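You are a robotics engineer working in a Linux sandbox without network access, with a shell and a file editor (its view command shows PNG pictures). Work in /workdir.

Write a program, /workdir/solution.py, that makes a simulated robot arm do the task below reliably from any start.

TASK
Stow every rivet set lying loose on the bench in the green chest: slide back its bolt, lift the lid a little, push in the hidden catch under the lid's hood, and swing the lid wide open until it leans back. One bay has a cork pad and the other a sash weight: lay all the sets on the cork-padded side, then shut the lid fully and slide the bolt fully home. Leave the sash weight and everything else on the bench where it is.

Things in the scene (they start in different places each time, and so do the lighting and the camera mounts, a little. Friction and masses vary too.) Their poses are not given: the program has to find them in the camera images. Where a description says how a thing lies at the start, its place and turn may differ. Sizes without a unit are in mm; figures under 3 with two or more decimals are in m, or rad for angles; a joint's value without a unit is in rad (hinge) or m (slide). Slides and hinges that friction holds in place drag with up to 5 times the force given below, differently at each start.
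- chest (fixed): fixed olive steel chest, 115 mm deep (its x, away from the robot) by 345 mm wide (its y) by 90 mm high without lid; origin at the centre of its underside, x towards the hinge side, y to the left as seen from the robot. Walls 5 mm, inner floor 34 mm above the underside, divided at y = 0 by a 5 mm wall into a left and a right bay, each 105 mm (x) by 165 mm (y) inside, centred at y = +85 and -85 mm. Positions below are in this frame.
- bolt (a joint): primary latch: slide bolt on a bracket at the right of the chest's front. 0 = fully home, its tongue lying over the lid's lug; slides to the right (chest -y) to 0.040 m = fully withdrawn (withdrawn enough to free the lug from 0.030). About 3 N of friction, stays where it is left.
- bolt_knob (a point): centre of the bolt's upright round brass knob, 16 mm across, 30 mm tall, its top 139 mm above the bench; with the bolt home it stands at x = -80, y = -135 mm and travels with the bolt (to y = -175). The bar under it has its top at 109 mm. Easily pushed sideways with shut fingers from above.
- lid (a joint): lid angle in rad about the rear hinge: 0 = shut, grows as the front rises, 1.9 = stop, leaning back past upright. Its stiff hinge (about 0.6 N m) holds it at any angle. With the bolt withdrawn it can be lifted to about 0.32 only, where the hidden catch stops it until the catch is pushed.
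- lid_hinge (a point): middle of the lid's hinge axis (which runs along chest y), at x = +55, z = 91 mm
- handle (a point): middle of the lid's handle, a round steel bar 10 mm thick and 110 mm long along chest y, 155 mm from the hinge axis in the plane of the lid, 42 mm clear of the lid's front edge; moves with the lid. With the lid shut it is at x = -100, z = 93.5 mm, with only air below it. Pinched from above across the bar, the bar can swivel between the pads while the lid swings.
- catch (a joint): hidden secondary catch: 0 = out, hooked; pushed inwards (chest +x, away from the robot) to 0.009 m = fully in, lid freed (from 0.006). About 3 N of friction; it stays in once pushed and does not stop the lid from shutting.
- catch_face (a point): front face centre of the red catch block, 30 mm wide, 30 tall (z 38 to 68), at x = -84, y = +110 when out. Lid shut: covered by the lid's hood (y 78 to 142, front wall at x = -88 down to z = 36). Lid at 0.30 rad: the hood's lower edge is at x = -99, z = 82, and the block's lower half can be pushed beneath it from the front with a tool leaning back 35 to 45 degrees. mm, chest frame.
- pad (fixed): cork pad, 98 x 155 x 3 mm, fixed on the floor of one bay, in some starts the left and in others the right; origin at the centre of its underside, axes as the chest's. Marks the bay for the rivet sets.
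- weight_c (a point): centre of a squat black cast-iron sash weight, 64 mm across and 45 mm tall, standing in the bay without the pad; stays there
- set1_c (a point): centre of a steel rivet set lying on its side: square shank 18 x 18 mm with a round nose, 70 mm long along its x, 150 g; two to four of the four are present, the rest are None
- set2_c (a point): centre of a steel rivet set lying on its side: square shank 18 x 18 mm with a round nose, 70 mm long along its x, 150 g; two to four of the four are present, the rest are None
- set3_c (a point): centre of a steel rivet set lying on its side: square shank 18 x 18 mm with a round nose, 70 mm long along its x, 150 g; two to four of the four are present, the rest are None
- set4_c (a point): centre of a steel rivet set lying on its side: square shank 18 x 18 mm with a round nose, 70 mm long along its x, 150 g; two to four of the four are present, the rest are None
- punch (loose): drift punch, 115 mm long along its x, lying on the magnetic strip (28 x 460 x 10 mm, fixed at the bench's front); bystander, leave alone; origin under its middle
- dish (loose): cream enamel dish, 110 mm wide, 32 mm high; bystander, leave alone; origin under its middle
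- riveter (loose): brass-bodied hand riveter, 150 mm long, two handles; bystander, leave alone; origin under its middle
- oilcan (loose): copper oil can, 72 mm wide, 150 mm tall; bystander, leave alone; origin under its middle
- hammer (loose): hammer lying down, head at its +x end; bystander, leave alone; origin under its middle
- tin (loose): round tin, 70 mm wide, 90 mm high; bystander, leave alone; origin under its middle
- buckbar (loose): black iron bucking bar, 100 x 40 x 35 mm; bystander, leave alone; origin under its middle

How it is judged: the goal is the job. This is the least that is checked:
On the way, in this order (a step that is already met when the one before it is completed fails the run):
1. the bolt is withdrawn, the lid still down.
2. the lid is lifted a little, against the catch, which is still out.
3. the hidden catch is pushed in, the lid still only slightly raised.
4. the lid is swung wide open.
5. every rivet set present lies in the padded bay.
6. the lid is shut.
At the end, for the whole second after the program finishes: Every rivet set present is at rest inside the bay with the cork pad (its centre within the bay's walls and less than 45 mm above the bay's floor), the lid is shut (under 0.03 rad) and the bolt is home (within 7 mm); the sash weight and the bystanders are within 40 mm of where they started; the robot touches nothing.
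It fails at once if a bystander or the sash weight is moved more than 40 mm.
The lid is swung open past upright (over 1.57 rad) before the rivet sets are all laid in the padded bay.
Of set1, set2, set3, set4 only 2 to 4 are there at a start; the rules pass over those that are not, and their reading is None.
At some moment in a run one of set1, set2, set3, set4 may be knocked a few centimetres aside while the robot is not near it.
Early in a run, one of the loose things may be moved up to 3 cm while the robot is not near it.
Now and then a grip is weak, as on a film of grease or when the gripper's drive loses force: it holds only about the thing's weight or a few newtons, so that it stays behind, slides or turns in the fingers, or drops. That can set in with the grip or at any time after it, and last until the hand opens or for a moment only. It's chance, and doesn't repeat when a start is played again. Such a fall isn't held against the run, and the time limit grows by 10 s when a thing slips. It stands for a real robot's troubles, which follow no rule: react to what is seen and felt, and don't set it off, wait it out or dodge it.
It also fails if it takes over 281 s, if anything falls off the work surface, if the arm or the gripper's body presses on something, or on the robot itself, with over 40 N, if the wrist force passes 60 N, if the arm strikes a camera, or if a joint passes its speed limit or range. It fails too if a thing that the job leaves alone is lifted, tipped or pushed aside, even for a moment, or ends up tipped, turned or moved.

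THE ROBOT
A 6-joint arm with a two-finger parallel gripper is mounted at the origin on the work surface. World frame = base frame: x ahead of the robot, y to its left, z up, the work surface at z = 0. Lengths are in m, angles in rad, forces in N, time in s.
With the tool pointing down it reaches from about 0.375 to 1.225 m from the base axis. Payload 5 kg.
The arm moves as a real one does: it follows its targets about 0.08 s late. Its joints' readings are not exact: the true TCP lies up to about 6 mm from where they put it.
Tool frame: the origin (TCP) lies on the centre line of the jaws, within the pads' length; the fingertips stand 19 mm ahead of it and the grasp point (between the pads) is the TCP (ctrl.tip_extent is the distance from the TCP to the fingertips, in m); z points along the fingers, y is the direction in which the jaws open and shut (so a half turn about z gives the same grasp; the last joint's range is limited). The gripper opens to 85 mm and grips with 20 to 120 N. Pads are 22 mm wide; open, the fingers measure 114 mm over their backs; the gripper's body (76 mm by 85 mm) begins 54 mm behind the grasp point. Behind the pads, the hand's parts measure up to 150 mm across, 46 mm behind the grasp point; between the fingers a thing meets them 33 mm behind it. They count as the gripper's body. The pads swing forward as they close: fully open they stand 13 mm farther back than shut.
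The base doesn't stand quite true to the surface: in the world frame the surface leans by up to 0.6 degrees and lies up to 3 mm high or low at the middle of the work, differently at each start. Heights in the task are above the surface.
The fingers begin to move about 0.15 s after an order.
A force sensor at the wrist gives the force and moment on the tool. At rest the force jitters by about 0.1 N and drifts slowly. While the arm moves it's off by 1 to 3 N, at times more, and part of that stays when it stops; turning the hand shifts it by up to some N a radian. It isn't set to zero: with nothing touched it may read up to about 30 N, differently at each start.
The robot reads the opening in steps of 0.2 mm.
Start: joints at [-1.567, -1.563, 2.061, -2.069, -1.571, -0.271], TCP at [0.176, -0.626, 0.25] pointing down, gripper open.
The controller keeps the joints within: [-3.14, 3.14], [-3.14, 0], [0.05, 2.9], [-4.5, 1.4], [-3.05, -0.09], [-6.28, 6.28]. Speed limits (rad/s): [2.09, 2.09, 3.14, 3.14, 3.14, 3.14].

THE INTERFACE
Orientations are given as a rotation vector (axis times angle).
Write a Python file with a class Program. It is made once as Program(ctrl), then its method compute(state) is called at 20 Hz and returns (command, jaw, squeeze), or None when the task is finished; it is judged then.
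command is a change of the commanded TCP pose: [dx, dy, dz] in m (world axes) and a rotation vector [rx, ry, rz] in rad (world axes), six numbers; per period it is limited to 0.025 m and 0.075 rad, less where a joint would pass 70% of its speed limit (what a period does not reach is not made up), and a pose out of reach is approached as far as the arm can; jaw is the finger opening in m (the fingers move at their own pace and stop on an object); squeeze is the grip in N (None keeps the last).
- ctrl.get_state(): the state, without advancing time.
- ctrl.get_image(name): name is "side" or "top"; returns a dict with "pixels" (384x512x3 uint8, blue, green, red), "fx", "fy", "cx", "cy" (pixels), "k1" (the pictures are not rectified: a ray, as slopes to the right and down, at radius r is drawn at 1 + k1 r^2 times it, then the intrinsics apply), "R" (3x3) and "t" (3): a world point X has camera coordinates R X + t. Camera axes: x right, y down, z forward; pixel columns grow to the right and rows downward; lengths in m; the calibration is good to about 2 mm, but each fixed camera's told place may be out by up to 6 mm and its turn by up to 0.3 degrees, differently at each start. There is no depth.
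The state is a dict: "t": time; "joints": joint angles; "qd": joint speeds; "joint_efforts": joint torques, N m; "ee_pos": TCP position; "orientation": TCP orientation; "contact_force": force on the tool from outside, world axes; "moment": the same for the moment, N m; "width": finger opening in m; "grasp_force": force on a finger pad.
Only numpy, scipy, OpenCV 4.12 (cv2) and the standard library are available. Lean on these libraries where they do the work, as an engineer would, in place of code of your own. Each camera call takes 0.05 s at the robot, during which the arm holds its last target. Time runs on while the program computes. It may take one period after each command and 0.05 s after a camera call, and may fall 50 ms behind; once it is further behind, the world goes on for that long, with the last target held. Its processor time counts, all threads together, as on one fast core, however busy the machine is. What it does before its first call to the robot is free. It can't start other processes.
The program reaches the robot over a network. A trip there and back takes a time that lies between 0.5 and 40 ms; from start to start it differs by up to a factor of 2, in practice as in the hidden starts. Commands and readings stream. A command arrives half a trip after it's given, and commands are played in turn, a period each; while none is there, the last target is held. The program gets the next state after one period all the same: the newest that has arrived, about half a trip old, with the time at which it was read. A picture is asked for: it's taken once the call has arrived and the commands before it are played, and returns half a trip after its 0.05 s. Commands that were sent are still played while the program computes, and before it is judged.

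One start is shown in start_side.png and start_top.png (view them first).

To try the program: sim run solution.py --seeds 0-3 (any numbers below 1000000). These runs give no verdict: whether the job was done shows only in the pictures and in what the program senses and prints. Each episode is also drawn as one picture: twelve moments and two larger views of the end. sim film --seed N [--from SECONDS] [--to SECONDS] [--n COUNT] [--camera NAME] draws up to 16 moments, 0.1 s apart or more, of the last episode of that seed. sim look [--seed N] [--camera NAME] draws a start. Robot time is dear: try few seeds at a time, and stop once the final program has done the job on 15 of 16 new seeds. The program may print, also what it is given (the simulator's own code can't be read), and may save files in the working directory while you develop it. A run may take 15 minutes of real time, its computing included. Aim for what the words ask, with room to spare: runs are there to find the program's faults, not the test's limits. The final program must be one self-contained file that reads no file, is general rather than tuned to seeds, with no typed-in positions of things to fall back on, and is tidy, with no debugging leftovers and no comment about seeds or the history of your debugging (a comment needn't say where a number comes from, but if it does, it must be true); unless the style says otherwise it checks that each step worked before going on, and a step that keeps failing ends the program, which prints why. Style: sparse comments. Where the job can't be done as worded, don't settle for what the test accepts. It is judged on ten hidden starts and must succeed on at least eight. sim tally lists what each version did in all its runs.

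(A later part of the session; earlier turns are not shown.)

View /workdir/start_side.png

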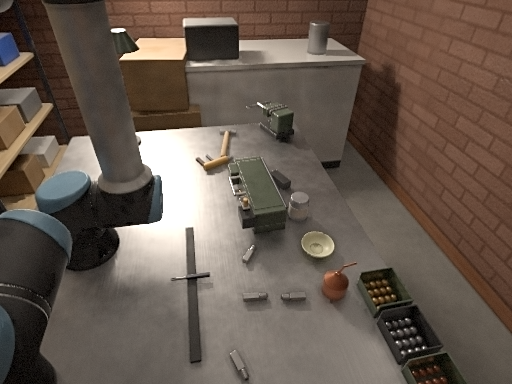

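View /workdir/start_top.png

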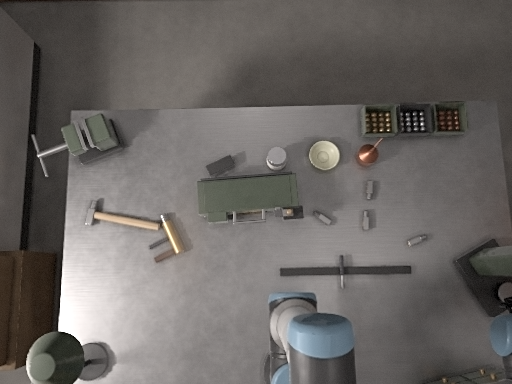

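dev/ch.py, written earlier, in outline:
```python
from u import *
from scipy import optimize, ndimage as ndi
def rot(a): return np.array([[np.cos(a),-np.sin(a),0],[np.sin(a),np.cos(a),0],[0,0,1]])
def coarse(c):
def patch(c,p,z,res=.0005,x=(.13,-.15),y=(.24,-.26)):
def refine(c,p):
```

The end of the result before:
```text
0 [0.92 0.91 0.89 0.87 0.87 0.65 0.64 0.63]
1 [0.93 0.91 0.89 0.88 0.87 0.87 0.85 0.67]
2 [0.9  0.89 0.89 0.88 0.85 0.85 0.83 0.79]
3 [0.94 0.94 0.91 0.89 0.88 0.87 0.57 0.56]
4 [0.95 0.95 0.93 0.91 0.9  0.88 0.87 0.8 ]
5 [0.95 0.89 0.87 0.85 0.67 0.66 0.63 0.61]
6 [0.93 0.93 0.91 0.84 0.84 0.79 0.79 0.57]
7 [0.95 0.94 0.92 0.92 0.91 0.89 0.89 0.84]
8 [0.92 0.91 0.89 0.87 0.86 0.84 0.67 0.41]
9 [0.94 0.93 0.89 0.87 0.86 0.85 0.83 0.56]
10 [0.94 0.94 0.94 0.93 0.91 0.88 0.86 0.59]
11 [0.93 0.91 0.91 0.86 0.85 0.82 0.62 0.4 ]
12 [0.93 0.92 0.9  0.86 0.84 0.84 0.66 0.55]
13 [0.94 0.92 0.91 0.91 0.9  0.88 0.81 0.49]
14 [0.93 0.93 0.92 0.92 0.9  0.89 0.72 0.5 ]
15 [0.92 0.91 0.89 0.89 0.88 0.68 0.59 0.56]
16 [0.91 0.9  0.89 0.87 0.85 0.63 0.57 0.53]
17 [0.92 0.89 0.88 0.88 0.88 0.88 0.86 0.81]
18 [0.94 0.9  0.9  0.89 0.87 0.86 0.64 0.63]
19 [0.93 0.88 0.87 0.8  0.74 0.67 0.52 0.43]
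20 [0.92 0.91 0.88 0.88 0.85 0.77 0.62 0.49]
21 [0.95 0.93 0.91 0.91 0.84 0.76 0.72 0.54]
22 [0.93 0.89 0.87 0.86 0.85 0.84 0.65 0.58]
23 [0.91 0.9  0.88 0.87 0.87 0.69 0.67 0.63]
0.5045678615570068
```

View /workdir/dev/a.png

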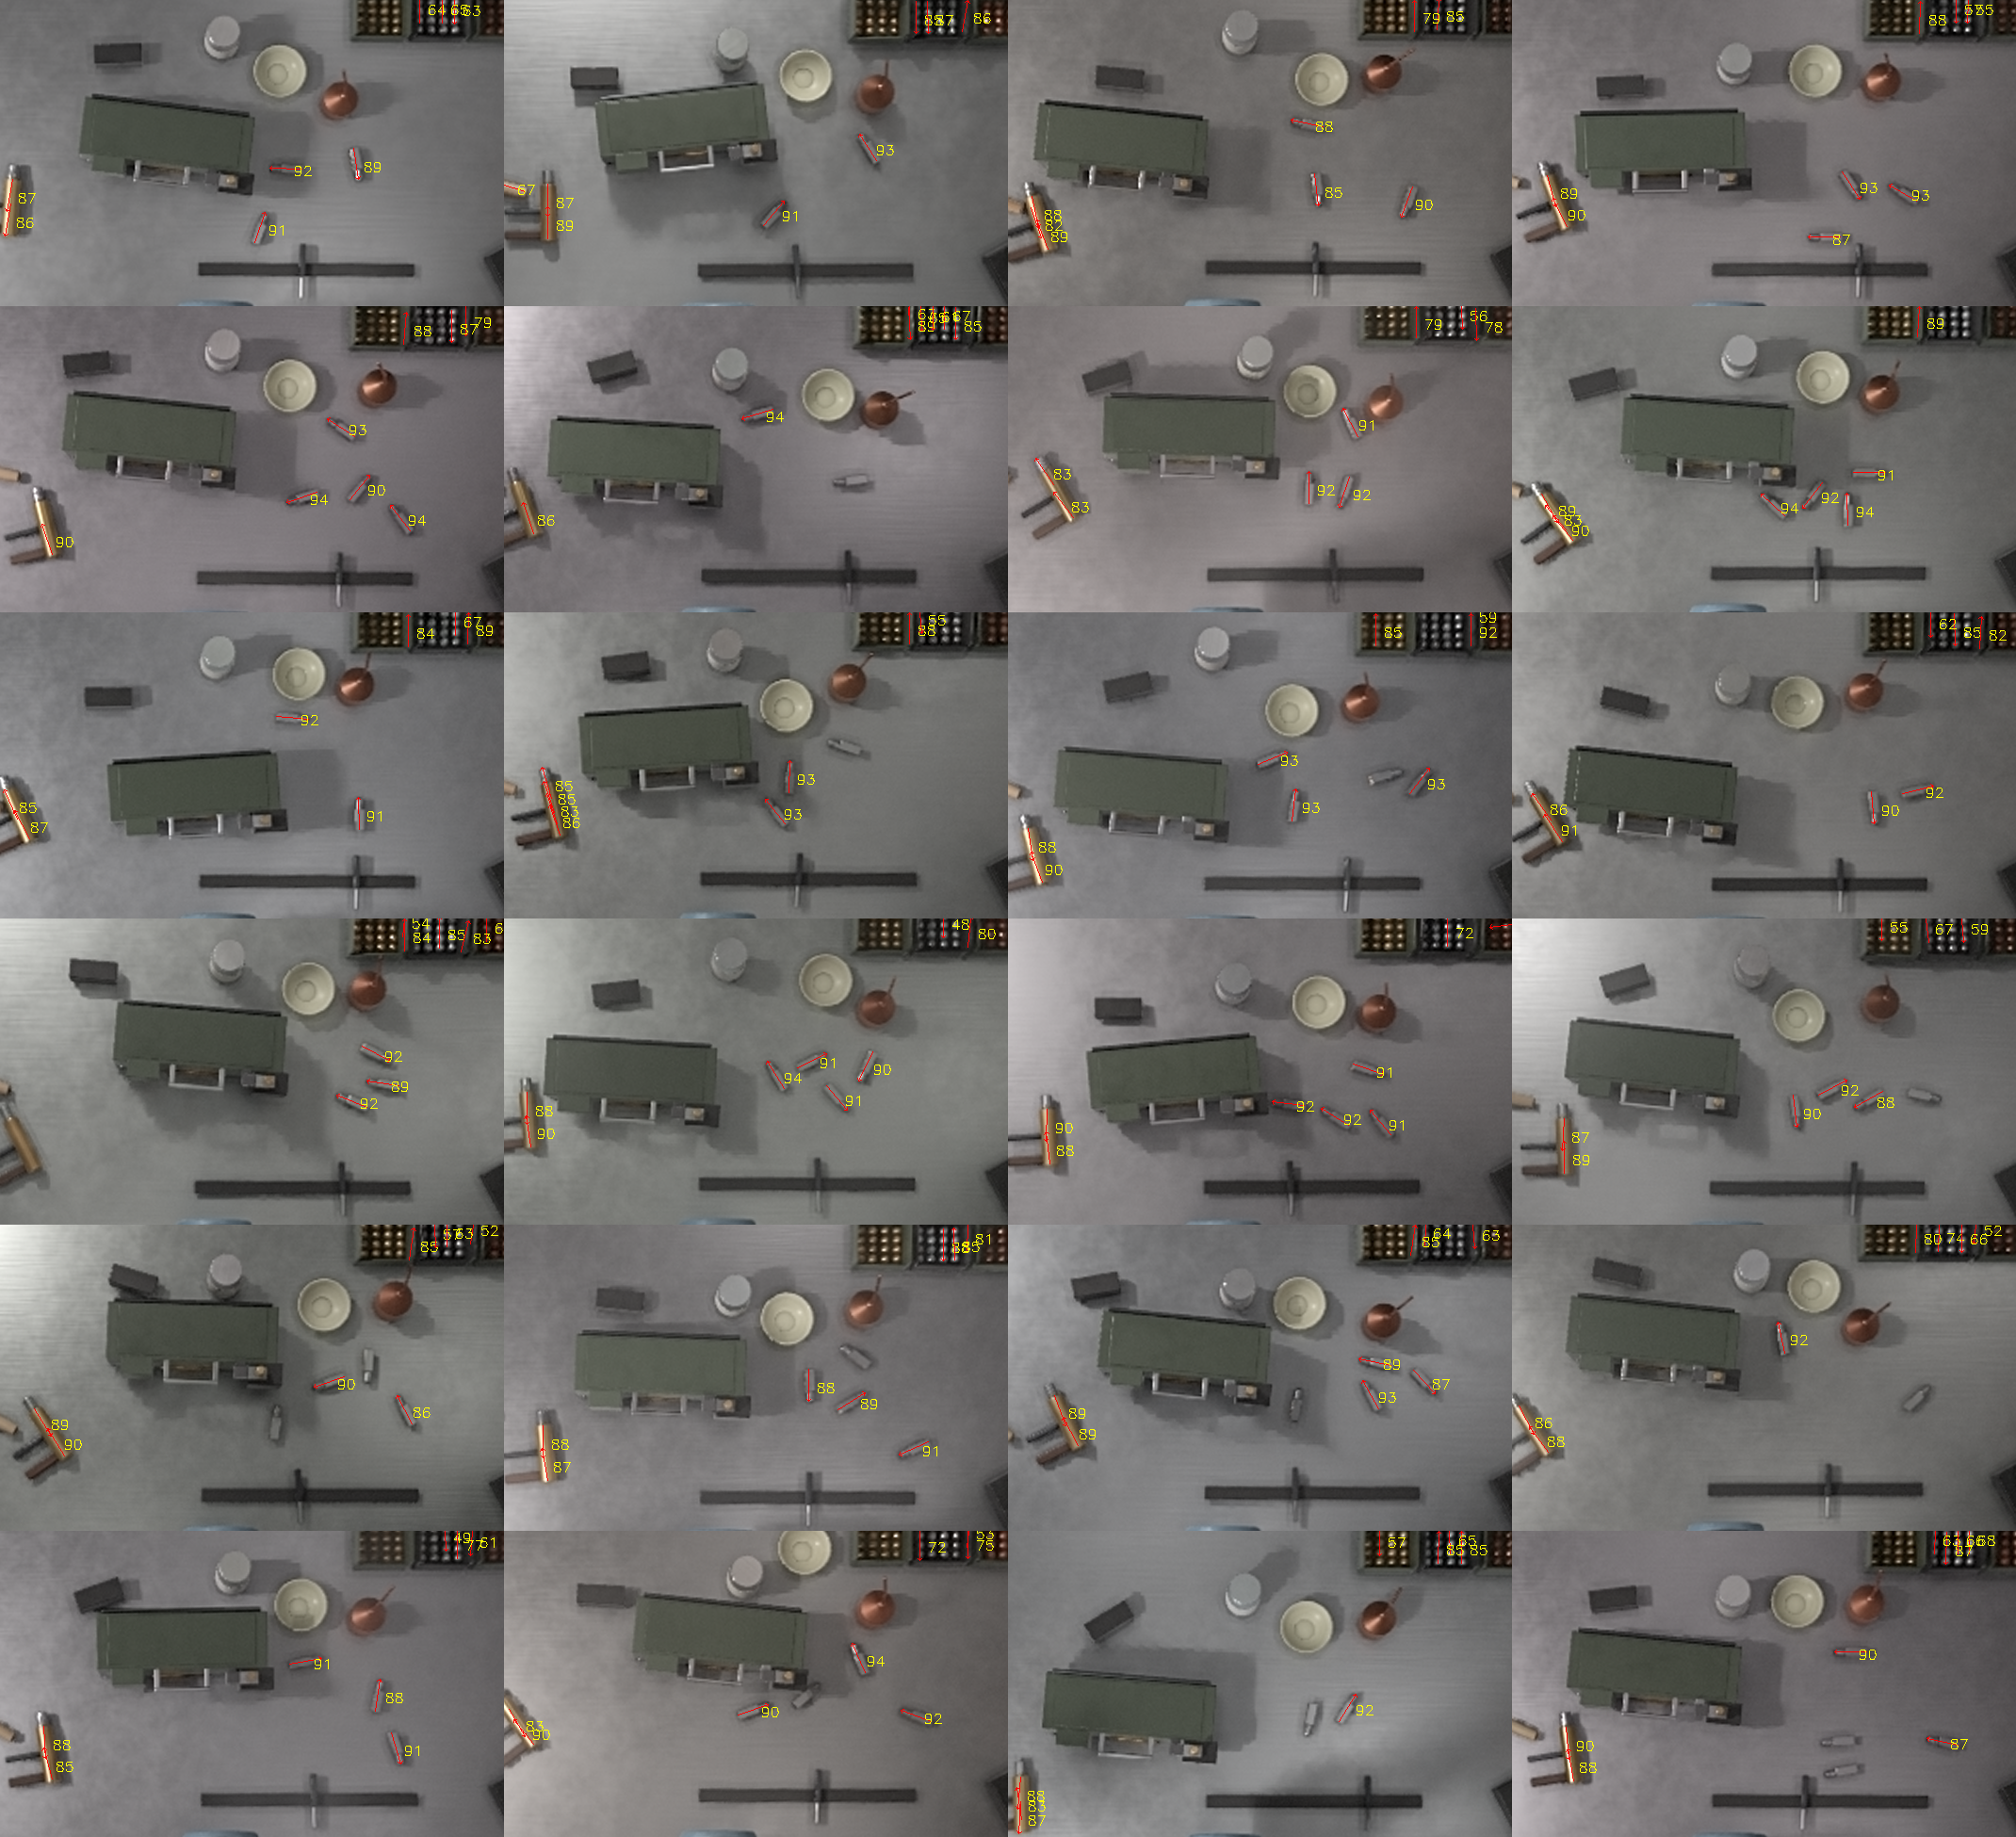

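```bash
cd /workdir; cat > dev/exp1.py <<'E'
import sys; sys.path.insert(0,'/workdir/dev')
import numpy as np, pickle, cv2
from scipy.spatial.transform import Rotation as Rot
import ch
DT=.05
def orient(p): return Rot.from_euler('ZYX',[p[3],p[4],p[5]+np.pi])
class Program:
    def __init__(s,ctrl):
        s.c=ctrl; s.st=ctrl.get_state(); e=Rot.from_rotvec(s.st['orientation']).as_euler('ZYX')
        s.cmd=np.r_[s.st['ee_pos'],e[0],e[1],e[2]%(2*np.pi)-np.pi]; s.sent=s.cmd.copy(); s.jaw=0; s.sq=60; s.g=s.run(); s.log=[]; s.ims={}; s.tag=''
    def compute(s,st):
        s.st=st; s.log.append((s.tag,st,s.cmd.copy()))
        try: next(s.g)
        except StopIteration:
            pickle.dump((s.log,s.ims,s.o,s.yaw),open('/workdir/dev/exp.pkl','wb')); return None
        d=np.r_[s.cmd[:3]-s.sent[:3],(orient(s.cmd)*orient(s.sent).inv()).as_rotvec()]; s.sent=s.cmd.copy()
        return d,s.jaw,s.sq
    def W(s,p): return s.o+ch.rot(s.yaw)@np.array(p,float)/1000
    def C(s): return (ch.rot(s.yaw).T@(s.st['ee_pos']-s.o)*1000).round(1)
    def wait(s,t):
        for _ in range(int(t/DT)): yield
    def move(s,p,e=None,v=.3):
        a=s.cmd.copy(); b=np.r_[p,a[3:] if e is None else e]; d=np.linalg.norm((b-a)[:3])
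        n=int(max(d/v*1.57,abs(b-a)[3:].max()/1.1*1.57,np.sqrt(d*4),.15)/DT)+1
        for i in range(1,n+1):
            s.cmd=a+(b-a)*(1-np.cos(np.pi*i/n))/2; yield
    def touch(s,d,L,v=.005,F=6,tag=''):
        yield from s.wait(.4); f0=s.st['contact_force'].copy(); d=ch.rot(s.yaw)@np.array(d,float); s.tag=tag
        for i in range(int(L/v/DT)):
            s.cmd[:3]+=d*v*DT; yield
            if -(s.st['contact_force']-f0)@d>F: break
        p=s.C(); print(tag,p,(s.st['contact_force']-f0).round(1),round(s.st['t'],1))
        yield from s.wait(.3); print('  rest',s.C(),(s.st['contact_force']-f0).round(1))
        yield from s.move(s.cmd[:3]-d*.005); s.tag=''
        return p
    def snap(s,n): s.ims[n]={k:s.c.get_image(k) for k in ('top','side')}
    def run(s):
        c=s.c.get_image('top'); c['pixels']=c['pixels'].astype(np.float32)
        p=ch.refine(c,np.array(ch.coarse(c)[1:])); s.o=np.r_[p[:2],0]; s.yaw=y=p[2]; s.snap('start')
        yield from s.move(s.W((-20,60,220)),(y,0,0))
        yield from s.move(s.W((-20,60,130)))
        p=yield from s.touch((0,0,-1),.03,tag='lid'); s.o[2]=(p[2]-19-96)/1000
        yield from s.move(s.W((-120,110,135)))
        yield from s.move(s.W((-120,110,100)))
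        p=yield from s.touch((1,0,0),.04,tag='hood'); s.o+=ch.rot(y)@[(p[0]+99)/1000,0,0]
        yield from s.move(s.W((-150,110,100)));yield from s.move(s.W((-150,110,28)))
        p=yield from s.touch((0,0,-1),.03,.01,tag='bench')
        yield from s.move(s.W((-150,110,135)))
        yield from s.move(s.W((-20,205,135)),(y-np.pi/2,0,0))
        yield from s.move(s.W((-20,205,100)))
        p=yield from s.touch((0,-1,0),.04,tag='left'); s.o+=ch.rot(y)@[0,(p[1]-183.5)/1000,0]
        yield from s.move(s.W((-20,195,135)))
        yield from s.move(s.W((-20,200,135)),(y,0,0))
        yield from s.move(s.W((-20,200,100)))
        p=yield from s.touch((0,-1,0),.04,tag='leftback')
        yield from s.move(s.W((-20,195,180)))
        yield from s.move(s.W((-80,-135,180)));yield from s.move(s.W((-80,-135,165)))
        p=yield from s.touch((0,0,-1),.02,tag='knobtop')
        yield from s.move(s.W((-80,-108,170)))
        yield from s.move(s.W((-80,-108,139)),v=.03)
        p=yield from s.touch((0,-1,0),.07,.01,25,tag='bolt')
        yield from s.move(s.cmd[:3]+[0,0,.05])
        s.jaw=.036
        yield from s.move(s.W((-100,0,150)),(y-np.pi/2,0,0))
        yield from s.move(s.W((-100,0,93.5)),v=.05)
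        s.tag='grip'; s.jaw=0; s.sq=40; yield from s.wait(1.2); print(s.st['width'],s.st['grasp_force'])
        s.tag='lift'; f0=s.st['contact_force'].copy()
        for th in np.arange(0,.4,.004):
            s.cmd[:3]=s.W((55-155*np.cos(th)+2.5*np.sin(th),0,91+155*np.sin(th)+2.5*np.cos(th))); yield
            if np.linalg.norm(s.st['contact_force']-f0)>26: break
        print('lift',th,s.st['contact_force']-f0)
        th-=.025
        yield from s.move(s.W((55-155*np.cos(th)+2.5*np.sin(th),0,91+155*np.sin(th)+2.5*np.cos(th))))
        s.tag='rel';s.jaw=.036; yield from s.wait(.8); yield from s.move(s.cmd[:3]+[0,0,.06]); s.jaw=0
        yield from s.move([.27,-.42,.25]); yield from s.wait(.3); s.snap('ajar')
E
sim run dev/exp1.py --seeds 0; cat > dev/pl.py <<'E'
import pickle,numpy as np,sys
log,ims,o,yaw=pickle.load(open('/workdir/dev/exp.pkl','rb'))
from ch import rot
R=rot(yaw)
for tag in sys.argv[1:]:
    L=[l for l in log if l[0]==tag]; f0=L[0][1]['contact_force']; print(tag)
    for k,(t,st,c) in enumerate(L):
        if k%5==0 or k>len(L)-22: print(round(st['t'],2),(R.T@(c[:3]-o)*1e3).round(1),(R.T@(st['ee_pos']-o)*1e3).round(1),(R.T@(st['contact_force']-f0)).round(1),round(st['width']*1e3,1),round(st['grasp_force'],1))
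E
cd dev; python3 pl.py lid hood bench bolt grip lift
```

```text
seed 0: stopped at 16.71 s: the force at the wrist passed 60 N (16.71 s, 0.11 s of it while the program computed)
  peaks (forces smoothed over 0.04 s; joint_speed as a share of its limit): {'wrist_N': 63.6, 'joint_speed': 0.32}
  printed:
    lid [-19.9  60.  122. ] [-7.4  0.1 12.9] 7.8
      rest [-19.9  60.1 121.9] [-13.9  -0.7  22.7]
    hood [-100.4  110.    99.9] [-8.7  0.9  6.8] 13.8
      rest [-100.2  110.    99.8] [-15.1   1.   12.8]
    bench [-150.   110.    18.6] [-1.3  0.5  6.2] 16.6
seed 0 drawn, picture: /workdir/pics/film_25_0.png
1 run
Traceback (most recent call last):
  File "/workdir/dev/pl.py", line 2, in <module>
    log,ims,o,yaw=pickle.load(open('/workdir/dev/exp.pkl','rb'))
                              ~~~~^^^^^^^^^^^^^^^^^^^^^^^^^^^^^
FileNotFoundError: [Errno 2] No such file or directory: '/workdir/dev/exp.pkl'
```

```bash
cd /workdir; python3 - <<'E'
s=open('dev/exp1.py').read()
s=s.replace("""        try: next(s.g)
""","""        pickle.dump(s.log[-1]+(s.__dict__.get('o'),s.__dict__.get('yaw')),s.f); s.f.flush()
        try: next(s.g)
""").replace("s.tag=''\n    def compute","s.tag=''; s.f=open('/workdir/dev/log.pkl','wb')\n    def compute")
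s=s.replace("""        yield from s.wait(.3); print('  rest',s.C(),(s.st['contact_force']-f0).round(1))
""","""        s.cmd[:3]-=d*.003; yield from s.wait(.3)
""").replace(".03,.01,tag='bench'",".03,.005,tag='bench'").replace(".07,.01,25",".07,.01,22")
open('dev/exp1.py','w').write(s)
s=open('dev/pl.py').read()
s=s.replace("log,ims,o,yaw=pickle.load(open('/workdir/dev/exp.pkl','rb'))","""f=open('/workdir/dev/log.pkl','rb');log=[]
while 1:
    try: log.append(pickle.load(f))
    except EOFError: break
o,yaw=log[-1][3:];log=[l[:3] for l in log]""").replace("k%5==0","k%8==0")
open('dev/pl.py','w').write(s)
E
sim run dev/exp1.py --seeds 0; cd dev; python3 pl.py hood bench bolt grip lift
```

```text
seed 0: ran (61.96 s, 0.11 s of it while the program computed)
  peaks (forces smoothed over 0.04 s; joint_speed as a share of its limit): {'wrist_N': 59.13, 'joint_speed': 0.42}
  printed:
    lid [-19.9  60.  122. ] [-7.4  0.1 12.9] 7.8
    hood [-100.4  110.    99.9] [-8.8  0.9  6.8] 13.8
    bench [-150.   110.    18.6] [-5.9 -0.5 12.5] 17.6
    left [-20.  186.6 100. ] [ 1.9  7.8 -3. ] 25.6
    leftback [-20. 186. 100.] [ 1.2  6.3 -1.7] 32.4
    knobtop [ -79.8 -135.1  156.8] [-4.1  0.1  9.3] 37.6
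    bolt [ -80.2 -157.7  138.7] [ 7.1 23.5 -1. ] 45.6
    0.008487 46.15844964981079
    lift 0.32 [ 17.80940375  -3.25457206 -24.61750059]
seed 0 drawn, picture: /workdir/pics/film_26_0.png
1 run
hood
9.71 [-118.4  106.9  100. ] [-118.6  106.9  100. ] [0. 0. 0.] 0.0 0.0
10.11 [-116.3  106.9  100. ] [-116.9  106.9  100. ] [-0.2 -0.1  0.2] 0.0 0.0
10.51 [-114.3  106.9  100. ] [-114.9  106.9  100. ] [-0.1 -0.1  0.2] 0.0 0.0
10.91 [-112.3  106.9  100. ] [-112.9  106.9  100. ] [ 0.1 -0.   0.2] 0.0 0.0
11.31 [-110.3  106.9  100. ] [-110.9  106.9  100. ] [-0.4 -0.2 -0. ] 0.0 0.0
11.71 [-108.3  106.9  100. ] [-108.9  106.9  100. ] [-0.3 -0.1  0.1] 0.0 0.0
12.11 [-106.3  106.9  100. ] [-106.9  106.9  100. ] [-0.  -0.1 -0.1] 0.0 0.0
12.51 [-104.3  106.9  100. ] [-104.9  106.9  100. ] [-0.2  0.3 -0.1] 0.0 0.0
12.91 [-102.3  106.9  100. ] [-102.9  106.9  100. ] [-0.1 -0.  -0. ] 0.0 0.0
13.16 [-101.1  106.9  100. ] [-101.7  106.9  100. ] [-0.  -0.1  0.2] 0.0 0.0
13.21 [-100.8  106.9  100. ] [-101.4  106.9  100. ] [ 0.  -0.1  0.1] 0.0 0.0
13.26 [-100.6  106.9  100. ] [-101.2  106.9  100. ] [-0.1 -0.   0. ] 0.0 0.0
13.31 [-100.3  106.9  100. ] [-100.9  106.9  100. ] [-0.1 -0.1 -0. ] 0.0 0.0
13.36 [-100.1  106.9  100. ] [-100.7  106.9  100. ] [-0.2 -0.1  0. ] 0.0 0.0
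13.41 [-99.8 106.9 100. ] [-100.4  106.9  100. ] [-0.2 -0.1  0. ] 0.0 0.0
13.46 [-99.6 106.9 100. ] [-100.2  106.9  100. ] [-0.4  0.1  0.2] 0.0 0.0
13.51 [-99.3 106.9 100. ] [-99.9 106.9 100. ] [-0.4  0.1  0.1] 0.0 0.0
13.56 [-99.1 106.9 100. ] [-99.7 106.9 100. ] [-0.4 -0.1  0.1] 0.0 0.0
13.61 [-98.8 106.9 100. ] [-99.4 106.9 100. ] [-0.3  0.   0.1] 0.0 0.0
13.66 [-98.6 106.9 100. ] [-99.2 106.9 100. ] [-1.5 -0.1  0.5] 0.0 0.8
13.71 [-98.3 106.9 100. ] [-99.1 106.9  99.9] [-5.3 -0.1  3.6] 0.0 2.5
13.76 [-98.1 106.9 100. ] [-99.  106.9  99.9] [-8.8 -0.3  6.9] 0.0 4.3
13.81 [-101.1  106.9  100. ] [-98.9 106.9  99.8] [-12.5  -0.6  10.2] 0.0 6.1
13.86 [-101.1  106.9  100. ] [-99.2 107.   99.8] [-3.1 -0.4  3. ] -0.0 1.7
13.91 [-101.1  106.9  100. ] [-100.2  106.9  100. ] [-0.7 -0.2  0.3] 0.0 0.0
13.96 [-101.1  106.9  100. ] [-100.9  106.9  100. ] [-0.9 -0.1  0.3] 0.0 0.0
14.01 [-101.1  106.9  100. ] [-101.1  106.9  100. ] [-0.4  0.   0.2] 0.0 0.0
14.06 [-102.3  106.9  100. ] [-101.1  106.9  100. ] [-0.3  0.1  0.1] 0.0 0.0
14.11 [-104.8  106.9  100. ] [-101.3  106.9  100. ] [0.3 0.1 0.3] 0.0 0.0
14.16 [-106.1  106.9  100. ] [-102.2  106.9  100. ] [0.5 0.3 0.2] 0.0 0.0
bench
15.61 [-150.   106.9   27.8] [-150.   106.9   28. ] [0. 0. 0.] 0.0 0.0
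16.01 [-150.   106.9   25.8] [-150.   106.9   26.3] [-0.1  0.3  0.2] 0.0 0.0
16.41 [-150.   106.9   23.8] [-150.   106.9   24.3] [-0.2  0.   0.3] 0.0 0.0
16.81 [-150.   106.9   21.8] [-150.   106.9   22.3] [-0.1  0.4  0.1] 0.0 0.0
16.96 [-150.   106.9   21. ] [-150.   106.9   21.6] [0. 0. 0.] 0.0 0.0
17.01 [-150.   106.9   20.7] [-150.   106.9   21.3] [ 0.2 -0.   0.1] 0.0 0.0
17.06 [-150.   106.9   20.5] [-150.   106.9   21.1] [0.2 0.1 0.3] 0.0 0.0
17.11 [-150.   106.9   20.2] [-150.   106.9   20.8] [0.1 0.3 0.4] 0.0 0.0
17.16 [-150.   106.9   20. ] [-150.   106.9   20.6] [-0.   0.3  0.3] 0.0 0.0
17.21 [-150.   106.9   19.7] [-150.   106.9   20.3] [ 0.1  0.1 -0. ] 0.0 0.0
17.26 [-150.   106.9   19.5] [-150.   106.9   20.1] [0.1 0.1 0.2] 0.0 0.0
17.31 [-150.   106.9   19.2] [-150.   106.9   19.8] [-0.1  0.1  0. ] 0.0 0.0
17.36 [-150.   106.9   19. ] [-150.   106.9   19.6] [-0.  -0.1  0. ] 0.0 0.0
17.41 [-150.   106.9   18.7] [-150.   106.9   19.3] [ 0.2  0.1 -0.1] 0.0 0.0
17.46 [-150.   106.9   18.5] [-150.   106.9   19.1] [ 0.   0.1 -0. ] 0.0 0.0
17.51 [-150.   106.9   18.2] [-150.   106.9   18.8] [ 0.1 -0.1 -0.1] 0.0 0.0
17.56 [-150.   106.9   18. ] [-150.   106.9   18.6] [-5.8 -1.3 12.6] 0.0 6.4
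17.61 [-150.   106.9   21. ] [-149.9  106.9   18.5] [-14.4  -3.9  30.8] 0.0 15.4
17.66 [-150.   106.9   21. ] [-150.   106.9   18.8] [-0.2  0.1 -1. ] 0.0 0.1
17.71 [-150.   106.9   21. ] [-150.1  106.9   20. ] [-0.6 -0.   0.3] 0.0 0.0
17.76 [-150.   106.9   21. ] [-150.   106.9   20.8] [-0.2  0.2  0.2] 0.0 0.0
17.81 [-150.   106.9   21. ] [-149.9  106.9   21. ] [-0.1  0.3 -0. ] 0.0 0.0
17.86 [-150.   106.9   22.2] [-150.   106.9   21. ] [-0.   0.4 -0.2] 0.0 0.0
17.91 [-150.   106.9   24.7] [-150.1  106.9   21.2] [-0.2  0.4 -0.7] 0.0 0.0
17.96 [-150.   106.9   26. ] [-150.1  106.9   22.2] [-0.3  0.6 -0.4] 0.0 0.0
bolt
40.46 [ -80.  -108.5  139. ] [ -80. -108.  139.] [0. 0. 0.] 0.0 0.0
40.86 [ -80.  -112.5  139. ] [ -80.  -111.4  139. ] [-0.2  0.1 -0. ] 0.0 0.0
41.26 [ -80.  -116.5  139. ] [ -80.  -115.4  139. ] [ 0.2  0.1 -0.1] 0.0 0.0
41.66 [ -80.  -120.5  139. ] [ -80.1 -119.   138.9] [0.8 9.5 0.3] -0.0 4.6
42.06 [ -80.  -124.5  139. ] [ -80.1 -122.9  138.9] [1.3 9.2 0. ] -0.0 4.6
42.46 [ -80.  -128.5  139. ] [ -80.1 -126.9  138.9] [ 1.2  9.  -0.5] -0.0 4.6
42.86 [ -80.  -132.5  139. ] [ -80.1 -130.9  138.9] [ 1.5  9.5 -0.5] -0.0 4.6
43.26 [ -80.  -136.5  139. ] [ -80.1 -134.9  138.9] [ 1.7  9.2 -0.6] -0.0 4.6
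43.66 [ -80.  -140.5  139. ] [ -80.1 -138.9  138.9] [ 1.8  9.2 -0.8] -0.0 4.6
44.06 [ -80.  -144.5  139. ] [ -80.1 -142.9  138.9] [ 2.1  8.9 -1.3] -0.0 4.6
44.46 [ -80.  -148.5  139. ] [ -80.1 -146.9  138.9] [ 2.1  9.5 -1.9] -0.0 4.6
44.86 [ -80.  -152.5  139. ] [ -80.1 -150.9  138.8] [ 2.3  9.2 -1.8] -0.0 4.6
45.01 [ -80. -154.  139.] [ -80.1 -152.3  138.8] [ 2.8  9.  -1.9] -0.0 4.6
45.06 [ -80.  -154.5  139. ] [ -80.1 -152.8  138.8] [ 2.5  8.9 -1.8] -0.0 4.6
45.11 [ -80. -155.  139.] [ -80.1 -153.3  138.8] [ 2.5  9.  -2.1] -0.0 4.6
45.16 [ -80.  -155.5  139. ] [ -80.1 -153.8  138.8] [ 2.6  9.  -2.1] -0.0 4.6
45.21 [ -80. -156.  139.] [ -80.1 -154.3  138.8] [ 2.7  8.9 -2. ] -0.0 4.6
45.26 [ -80.  -156.5  139. ] [ -80.1 -154.8  138.8] [ 2.7  9.1 -2.1] -0.0 4.6
45.31 [ -80. -157.  139.] [ -80.1 -155.3  138.8] [ 2.6  9.4 -2.3] -0.0 4.6
45.36 [ -80.  -157.5  139. ] [ -80.1 -155.8  138.8] [ 2.7  9.1 -2.2] -0.0 4.6
45.41 [ -80. -158.  139.] [ -80.1 -156.3  138.8] [ 2.8  9.3 -2.3] -0.0 4.6
45.46 [ -80.  -158.5  139. ] [ -80.1 -156.8  138.8] [ 2.9 11.8 -2.6] -0.0 6.0
45.51 [ -80. -159.  139.] [ -80.1 -157.1  138.8] [ 3.4 16.  -2. ] -0.0 8.1
45.56 [ -80.  -159.5  139. ] [ -80.1 -157.4  138.7] [ 3.7 20.  -1.5] -0.0 10.2
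45.61 [ -80. -160.  139.] [ -80.2 -157.7  138.7] [ 4.1 24.2 -1.1] -0.0 12.2
45.66 [ -80. -157.  139.] [ -80.2 -158.   138.6] [ 4.6 28.7 -0.5] -0.0 14.3
45.71 [ -80. -157.  139.] [ -80.2 -157.7  138.6] [ 4.  25.   0.7] -0.0 12.9
45.76 [ -80. -157.  139.] [ -80.1 -156.9  138.8] [ 2.8 12.8 -0.7] -0.0 6.2
45.81 [ -80. -157.  139.] [ -80.1 -156.6  138.8] [ 2.6  8.6 -2. ] -0.0 4.3
45.86 [ -80. -157.  139.] [ -80.1 -156.5  138.8] [ 2.6  7.8 -2.4] -0.0 3.9
45.91 [ -80.  -155.8  139. ] [ -80.1 -156.5  138.8] [ 2.8  7.6 -2.3] -0.0 3.9
45.96 [ -80.  -153.3  139. ] [ -80.1 -156.3  138.8] [ 2.4  5.4 -2.4] -0.0 2.9
46.01 [ -80. -152.  139.] [ -80.  -155.6  138.9] [ 0.  -0.9 -0.3] -0.0 0.0
grip
50.56 [-100.    -0.    93.5] [-100.1   -0.    93.7] [0. 0. 0.] 36.0 0.0
50.66 [-100.    -0.    93.5] [-100.    -0.    93.5] [0.1 0.  0.2] 36.0 0.0
50.71 [-100.    -0.    93.5] [-100.     0.    93.5] [-0.  -0.1  0.3] 35.4 0.0
50.76 [-100.    -0.    93.5] [-100.    -0.    93.5] [0.  0.  0.2] 28.8 0.0
50.81 [-100.    -0.    93.5] [-100.     0.    93.5] [-0.1 -0.   0.1] 21.5 0.0
50.86 [-100.    -0.    93.5] [-100.    -0.    93.5] [ 6.9  0.3 -1.3] 14.1 5.5
50.91 [-100.    -0.    93.5] [-98.   -0.   94.7] [13.2  1.4 -4.6] 8.5 45.6
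50.96 [-100.    -0.    93.5] [-98.1  -0.   94.7] [19.2  1.5 -3.8] 8.5 46.1
51.01 [-100.    -0.    93.5] [-98.1  -0.   94.7] [19.5  1.5 -3.9] 8.5 46.1
51.06 [-100.    -0.    93.5] [-98.1  -0.   94.7] [19.4  1.4 -4. ] 8.5 46.2
51.11 [-100.    -0.    93.5] [-98.1  -0.   94.7] [19.5  1.4 -4.1] 8.5 46.2
51.16 [-100.    -0.    93.5] [-98.1  -0.   94.7] [19.4  1.5 -3.9] 8.5 46.2
51.21 [-100.    -0.    93.5] [-98.1  -0.   94.7] [19.4  1.4 -3.9] 8.5 46.2
51.26 [-100.    -0.    93.5] [-98.1  -0.   94.7] [19.4  1.5 -3.9] 8.5 46.2
51.31 [-100.    -0.    93.5] [-98.1  -0.   94.7] [19.4  1.4 -4. ] 8.5 46.2
51.36 [-100.    -0.    93.5] [-98.1  -0.   94.7] [19.4  1.4 -4. ] 8.5 46.2
51.41 [-100.    -0.    93.5] [-98.1  -0.   94.7] [19.4  1.5 -4. ] 8.5 46.2
51.46 [-100.    -0.    93.5] [-98.1  -0.   94.7] [19.3  1.5 -4. ] 8.5 46.2
51.51 [-100.    -0.    93.5] [-98.1  -0.   94.7] [19.4  1.5 -3.9] 8.5 46.2
51.56 [-100.    -0.    93.5] [-98.1  -0.   94.7] [19.4  1.5 -4. ] 8.5 46.2
51.61 [-100.    -0.    93.5] [-98.1  -0.   94.7] [19.5  1.4 -3.9] 8.5 46.2
51.66 [-100.    -0.    93.5] [-98.1  -0.   94.7] [19.5  1.5 -4.1] 8.5 46.2
lift
51.71 [-100.    -0.    93.5] [-98.1  -0.   94.7] [0. 0. 0.] 8.5 46.2
52.11 [-99.8  -0.   98.5] [-98.1  -0.1  98.1] [ 3.4  0.1 -6.4] 8.5 45.6
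52.51 [-99.5   0.  103.4] [-9.79e+01 -1.00e-01  1.03e+02] [ 4.8 -0.7 -8. ] 8.5 45.4
52.91 [-99.   -0.  108.3] [-9.750e+01 -1.000e-01  1.079e+02] [ 6.  -0.8 -9.3] 8.5 45.4
53.31 [-98.4  -0.  113.3] [-9.690e+01 -1.000e-01  1.128e+02] [  6.9  -0.7 -10.2] 8.5 45.4
53.71 [-97.6  -0.  118.2] [-9.620e+01 -1.000e-01  1.177e+02] [  7.8  -0.8 -11.7] 8.5 45.5
54.11 [-96.7  -0.  123. ] [-9.520e+01 -1.000e-01  1.225e+02] [  9.5  -1.2 -12.1] 8.5 45.7
54.51 [-95.6  -0.  127.9] [-9.420e+01 -1.000e-01  1.274e+02] [ 10.7  -1.  -13.9] 8.5 45.7
54.86 [-94.5  -0.  132.1] [-93.1  -0.2 131.6] [ 11.9  -1.2 -15.5] 8.5 45.8
54.91 [-94.3  -0.  132.7] [-92.9  -0.2 132.2] [ 12.3  -1.2 -16. ] 8.5 45.7
54.96 [-94.1  -0.  133.3] [-92.8  -0.2 132.8] [ 12.3  -1.1 -16. ] 8.5 45.7
55.01 [-94.    0.  133.9] [-92.6  -0.2 133.4] [ 12.3  -1.3 -16.1] 8.5 45.8
55.06 [-93.8   0.  134.5] [-92.4  -0.2 134. ] [ 12.5  -1.3 -16.6] 8.5 45.8
55.11 [-93.6  -0.  135.1] [-92.3  -0.2 134.6] [ 13.2  -1.5 -16.7] 8.5 45.7
55.16 [-93.5  -0.  135.6] [-92.1  -0.2 135.2] [ 13.3  -1.5 -16.6] 8.5 45.8
55.21 [-93.3  -0.  136.2] [-91.9  -0.2 135.8] [ 13.9  -1.2 -17.2] 8.5 45.8
55.26 [-93.1  -0.  136.8] [-91.7  -0.2 136.3] [ 13.6  -1.3 -17.3] 8.5 45.8
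55.31 [-92.9  -0.  137.4] [-91.6  -0.2 136.9] [ 15.5  -1.2 -18.1] 8.5 45.8
55.36 [-92.7   0.  138. ] [-91.4  -0.2 137.5] [ 14.5  -1.5 -17.7] 8.5 45.8
55.41 [-92.5  -0.  138.6] [-91.2  -0.2 138.1] [ 14.7  -1.2 -17.9] 8.5 45.8
55.46 [-92.3  -0.  139.2] [-91.   -0.2 138.7] [ 14.9  -1.1 -18.3] 8.5 45.8
55.51 [-92.1   0.  139.8] [-90.8  -0.2 139.3] [ 15.1  -1.3 -18.2] 8.5 45.8
55.56 [-91.9  -0.  140.4] [-90.6  -0.2 139.9] [ 15.5  -1.4 -19.1] 8.5 45.8
55.61 [-91.7   0.  141. ] [-90.4  -0.2 140.5] [ 15.7  -1.3 -19.4] 8.5 45.8
55.66 [-91.5  -0.  141.5] [-90.2  -0.2 141.1] [ 15.9  -1.5 -19.1] 8.5 45.9
55.71 [-91.3   0.  142.1] [-90.   -0.2 141.6] [ 18.1  -1.2 -24.6] 8.5 45.3
55.76 [-91.7   0.  141.2] [-90.   -0.2 142. ] [ 23.9  -0.3 -34.6] 8.5 44.4
55.81 [-92.3   0.  139.4] [-89.9  -0.2 142.1] [ 25.9  -0.2 -36.8] 8.5 44.2
55.86 [-92.6   0.  138.5] [-89.9  -0.2 141.8] [ 14.7  -1.1 -13.7] 8.5 46.3
```

```bash
cd /workdir/dev; cat > kin.py <<'E'
import numpy as np
from scipy.spatial.transform import Rotation as Rot
from scipy.optimize import least_squares
d=[.1807,0,0,.17415,.11985,.11655+.1535];a=[0,-.6127,-.57155,0,0,0];al=[np.pi/2,0,0,np.pi/2,-np.pi/2,0]
def fk(q):
    T=np.diag([-1.,-1,1,1]);o=[]
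    for i in range(6):
        c,s,ca,sa=np.cos(q[i]),np.sin(q[i]),np.cos(al[i]),np.sin(al[i])
        T=T@np.array([[c,-s*ca,s*sa,a[i]*c],[s,c*ca,-c*sa,a[i]*s],[0,sa,ca,d[i]],[0,0,0,1]]);o.append(T)
    return o
q0=np.array([-1.567,-1.5633,2.0612,-2.0688,-1.5708,-.271])
T0=fk(q0)[-1];R0=Rot.from_rotvec([2.50470604,-1.89619,0]);off=Rot.from_matrix(T0[:3,:3]).inv()*R0
def ik(p,R,q=np.array([0,-1.6,2.2,-2.2,-1.57,0])):
    def f(q):
        T=fk(q)[-1];return np.r_[T[:3,3]-p,(Rot.from_matrix(T[:3,:3])*off*R.inv()).as_rotvec()]
    r=least_squares(f,q);return r.x,r.cost
if __name__=='__main__':
  print(T0[:3,3],off.as_rotvec())
  for c in [(.51,.02,.12),(.51,.02,-.12),(.52,.19,0),(.6,.02,0),(.6,.1,0),(.67,0,0),(.67,.2,0)]:
    for lean,roll in ((35,0),(45,0),(45,20),(45,30),(45,40),(45,50)):
        Rz=Rot.from_euler('z',c[2]);p=np.r_[c[:2],0]+Rz.apply([-.125,.11,.052])
        R=Rot.from_euler('ZYX',[c[2],-np.radians(lean),np.pi-np.radians(roll)]);q,e=ik(p,R);F=fk(q)
        print(c,lean,roll,q.round(2),'w1',F[2][:3,3].round(2),F[3][:3,3].round(2),'w2',F[4][:3,3].round(2),round(np.hypot(*F[4][:2,3]),2),e>1e-8)
E
python3 kin.py
```

```text
[ 0.17652663 -0.62596195  0.25038347] [-6.55865888e-05 -1.19800602e-05 -1.57079944e+00]
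(0.51, 0.02, 0.12) 35 0 [-0.4  -1.34  3.05 -3.83 -1.28 -0.44] w1 [ 0.06 -0.02  0.21] [0.12 0.14 0.21] w2 [0.22 0.1  0.27] 0.24 False
(0.51, 0.02, 0.12) 45 0 [-0.78 -3.19  3.14 -2.08 -0.98 -0.73] w1 [-0.03  0.03  0.18] [0.09 0.15 0.18] w2 [0.17 0.08 0.24] 0.18 True
(0.51, 0.02, 0.12) 45 20 [ 0.05  1.43  3.32 -7.12 -1.87 -0.05] w1 [0.11 0.01 0.15] [0.1  0.18 0.15] w2 [0.18 0.18 0.23] 0.26 False
(0.51, 0.02, 0.12) 45 30 [ 0.25 -0.91  2.88 -4.27 -2.18  0.11] w1 [0.15 0.04 0.14] [0.11 0.21 0.14] w2 [0.19 0.23 0.22] 0.3 False
(0.51, 0.02, 0.12) 45 40 [ 0.38  1.45  3.47 -7.08 -2.43  0.28] w1 [0.18 0.07 0.13] [0.11 0.23 0.13] w2 [0.21 0.27 0.2 ] 0.34 False
(0.51, 0.02, 0.12) 45 50 [ 0.46  1.42  3.53 -6.89 -2.63  0.5 ] w1 [0.2  0.1  0.13] [0.13 0.26 0.13] w2 [0.23 0.3  0.17] 0.38 False
(0.51, 0.02, -0.12) 35 0 [-0.05 -1.33  2.91 -3.76 -1.61  0.06] w1 [ 0.14 -0.01  0.2 ] [0.15 0.17 0.2 ] w2 [0.25 0.16 0.27] 0.29 False
(0.51, 0.02, -0.12) 45 0 [-0.03  1.31  3.33 -7.   -1.63  0.06] w1 [ 0.12 -0.    0.16] [0.12 0.17 0.16] w2 [0.21 0.17 0.24] 0.27 False
(0.51, 0.02, -0.12) 45 20 [ 0.31 -1.11  2.81 -3.87 -2.2   0.37] w1 [0.19 0.06 0.16] [0.14 0.23 0.16] w2 [0.23 0.26 0.23] 0.35 False
(0.51, 0.02, -0.12) 45 30 [ 0.41 -1.15  2.74 -3.59 -2.4   0.56] w1 [0.22 0.09 0.17] [0.15 0.25 0.17] w2 [0.25 0.3  0.22] 0.39 False
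(0.51, 0.02, -0.12) 45 40 [ 0.47 -1.18  2.67 -3.23 -2.56  0.79] w1 [0.25 0.13 0.18] [0.17 0.28 0.18] w2 [0.27 0.33 0.2 ] 0.43 False
(0.51, 0.02, -0.12) 45 50 [ 0.5  -1.22  2.6  -2.78 -2.66  1.1 ] w1 [0.28 0.15 0.19] [0.2  0.31 0.19] w2 [0.3  0.36 0.17] 0.47 False
(0.52, 0.19, 0) 35 0 [ 0.43 -1.32  2.73 -3.56 -1.81  0.36] w1 [0.22 0.1  0.21] [0.15 0.26 0.21] w2 [0.24 0.3  0.27] 0.38 False
(0.52, 0.19, 0) 45 0 [ 0.47 -1.13  2.76 -3.93 -1.9   0.35] w1 [0.2  0.1  0.16] [0.12 0.26 0.16] w2 [0.2  0.3  0.24] 0.36 False
(0.52, 0.19, 0) 45 20 [ 0.67 -1.18  2.63 -3.45 -2.32  0.64] w1 [0.24 0.19 0.18] [0.13 0.32 0.18] w2 [0.22 0.39 0.23] 0.45 False
(0.52, 0.19, 0) 45 30 [ 0.72 -1.2   2.56 -3.14 -2.47  0.84] w1 [0.26 0.23 0.19] [0.14 0.36 0.19] w2 [0.23 0.44 0.22] 0.49 False
(0.52, 0.19, 0) 45 40 [ 0.76 -1.21  2.48 -2.75 -2.57  1.1 ] w1 [0.28 0.26 0.21] [0.16 0.39 0.21] w2 [0.25 0.47 0.2 ] 0.53 False
(0.52, 0.19, 0) 45 50 [ 0.77 -1.2   2.38 -2.32 -2.62  1.4 ] w1 [0.32 0.31 0.22] [0.19 0.43 0.22] w2 [0.27 0.51 0.17] 0.58 False
(0.6, 0.02, 0) 35 0 [-0.14 -1.32  2.81 -3.66 -1.49 -0.12] w1 [ 0.2  -0.03  0.2 ] [0.22 0.14 0.2 ] w2 [0.32 0.13 0.27] 0.35 False
(0.6, 0.02, 0) 45 0 [-0.16 -1.07  2.85 -4.14 -1.46 -0.12] w1 [ 0.17 -0.03  0.16] [0.2  0.14 0.16] w2 [0.28 0.13 0.24] 0.31 False
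(0.6, 0.02, 0) 45 20 [ 0.15 -1.08  2.74 -3.97 -2.03  0.12] w1 [0.23 0.04 0.15] [0.21 0.21 0.15] w2 [0.3  0.22 0.23] 0.37 False
(0.6, 0.02, 0) 45 30 [ 0.27 -1.06  2.68 -3.83 -2.27  0.25] w1 [0.26 0.07 0.15] [0.22 0.24 0.15] w2 [0.31 0.27 0.22] 0.41 False
(0.6, 0.02, 0) 45 40 [ 0.35 -1.05  2.62 -3.63 -2.48  0.4 ] w1 [0.29 0.1  0.14] [0.23 0.27 0.14] w2 [0.33 0.3  0.2 ] 0.45 False
(0.6, 0.02, 0) 45 50 [ 0.4  -1.06  2.56 -3.34 -2.65  0.62] w1 [0.31 0.13 0.14] [0.25 0.29 0.14] w2 [0.35 0.34 0.17] 0.49 False
(0.6, 0.1, 0) 35 0 [ 0.11 -1.3   2.73 -3.61 -1.63  0.09] w1 [0.24 0.03 0.2 ] [0.22 0.2  0.2 ] w2 [0.32 0.21 0.27] 0.38 False
(0.6, 0.1, 0) 45 0 [ 0.12 -1.1   2.77 -4.02 -1.66  0.09] w1 [0.22 0.03 0.16] [0.2  0.2  0.16] w2 [0.28 0.21 0.24] 0.35 False
(0.6, 0.1, 0) 45 20 [ 0.37 -1.12  2.65 -3.75 -2.17  0.32] w1 [0.27 0.11 0.16] [0.21 0.27 0.16] w2 [0.3  0.3  0.23] 0.42 False
(0.6, 0.1, 0) 45 30 [ 0.45 -1.11  2.59 -3.55 -2.37  0.46] w1 [0.29 0.14 0.16] [0.21 0.3  0.16] w2 [0.31 0.35 0.22] 0.46 False
(0.6, 0.1, 0) 45 40 [ 0.51 -1.11  2.53 -3.27 -2.54  0.66] w1 [0.31 0.18 0.16] [0.23 0.33 0.16] w2 [0.33 0.38 0.2 ] 0.51 False
(0.6, 0.1, 0) 45 50 [ 0.54 -1.12  2.46 -2.89 -2.67  0.94] w1 [0.34 0.21 0.18] [0.25 0.35 0.18] w2 [0.35 0.42 0.17] 0.55 False
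(0.67, 0, 0) 35 0 [-0.17 -1.29  2.69 -3.58 -1.47 -0.14] w1 [ 0.26 -0.05  0.21] [0.29 0.13 0.21] w2 [0.39 0.11 0.27] 0.41 False
(0.67, 0, 0) 45 0 [-0.19 -1.11  2.73 -3.97 -1.44 -0.13] w1 [ 0.24 -0.05  0.16] [0.27 0.13 0.16] w2 [0.35 0.11 0.24] 0.37 False
(0.67, 0, 0) 45 20 [ 0.08 -1.08  2.64 -3.9  -1.97  0.06] w1 [0.29 0.02 0.15] [0.28 0.2  0.15] w2 [0.37 0.2  0.23] 0.42 False
(0.67, 0, 0) 45 30 [ 0.18 -1.05  2.59 -3.81 -2.21  0.16] w1 [0.32 0.06 0.14] [0.29 0.23 0.14] w2 [0.38 0.25 0.22] 0.45 False
(0.67, 0, 0) 45 40 [ 0.25 -1.02  2.53 -3.67 -2.43  0.28] w1 [0.35 0.09 0.13] [0.3  0.26 0.13] w2 [0.4  0.28 0.2 ] 0.49 False
(0.67, 0, 0) 45 50 [ 0.31 -1.    2.47 -3.46 -2.62  0.45] w1 [0.37 0.12 0.13] [0.32 0.28 0.13] w2 [0.42 0.32 0.17] 0.53 False
(0.67, 0.2, 0) 35 0 [ 0.31 -1.22  2.51 -3.45 -1.75  0.26] w1 [0.35 0.11 0.21] [0.3  0.28 0.21] w2 [0.39 0.31 0.27] 0.5 False
(0.67, 0.2, 0) 45 0 [ 0.34 -1.1   2.54 -3.77 -1.81  0.25] w1 [0.33 0.12 0.16] [0.27 0.28 0.16] w2 [0.35 0.31 0.24] 0.47 False
(0.67, 0.2, 0) 45 20 [ 0.51 -1.09  2.43 -3.47 -2.24  0.45] w1 [0.36 0.2  0.17] [0.28 0.35 0.17] w2 [0.37 0.4  0.23] 0.54 False
(0.67, 0.2, 0) 45 30 [ 0.56 -1.08  2.37 -3.25 -2.42  0.61] w1 [0.38 0.24 0.17] [0.29 0.39 0.17] w2 [0.38 0.45 0.22] 0.58 False
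(0.67, 0.2, 0) 45 40 [ 0.6  -1.07  2.3  -2.96 -2.56  0.82] w1 [0.4  0.27 0.18] [0.3  0.42 0.18] w2 [0.4  0.48 0.2 ] 0.63 False
(0.67, 0.2, 0) 45 50 [ 0.62 -1.07  2.22 -2.56 -2.66  1.11] w1 [0.43 0.31 0.19] [0.33 0.45 0.19] w2 [0.42 0.52 0.17] 0.67 False
```

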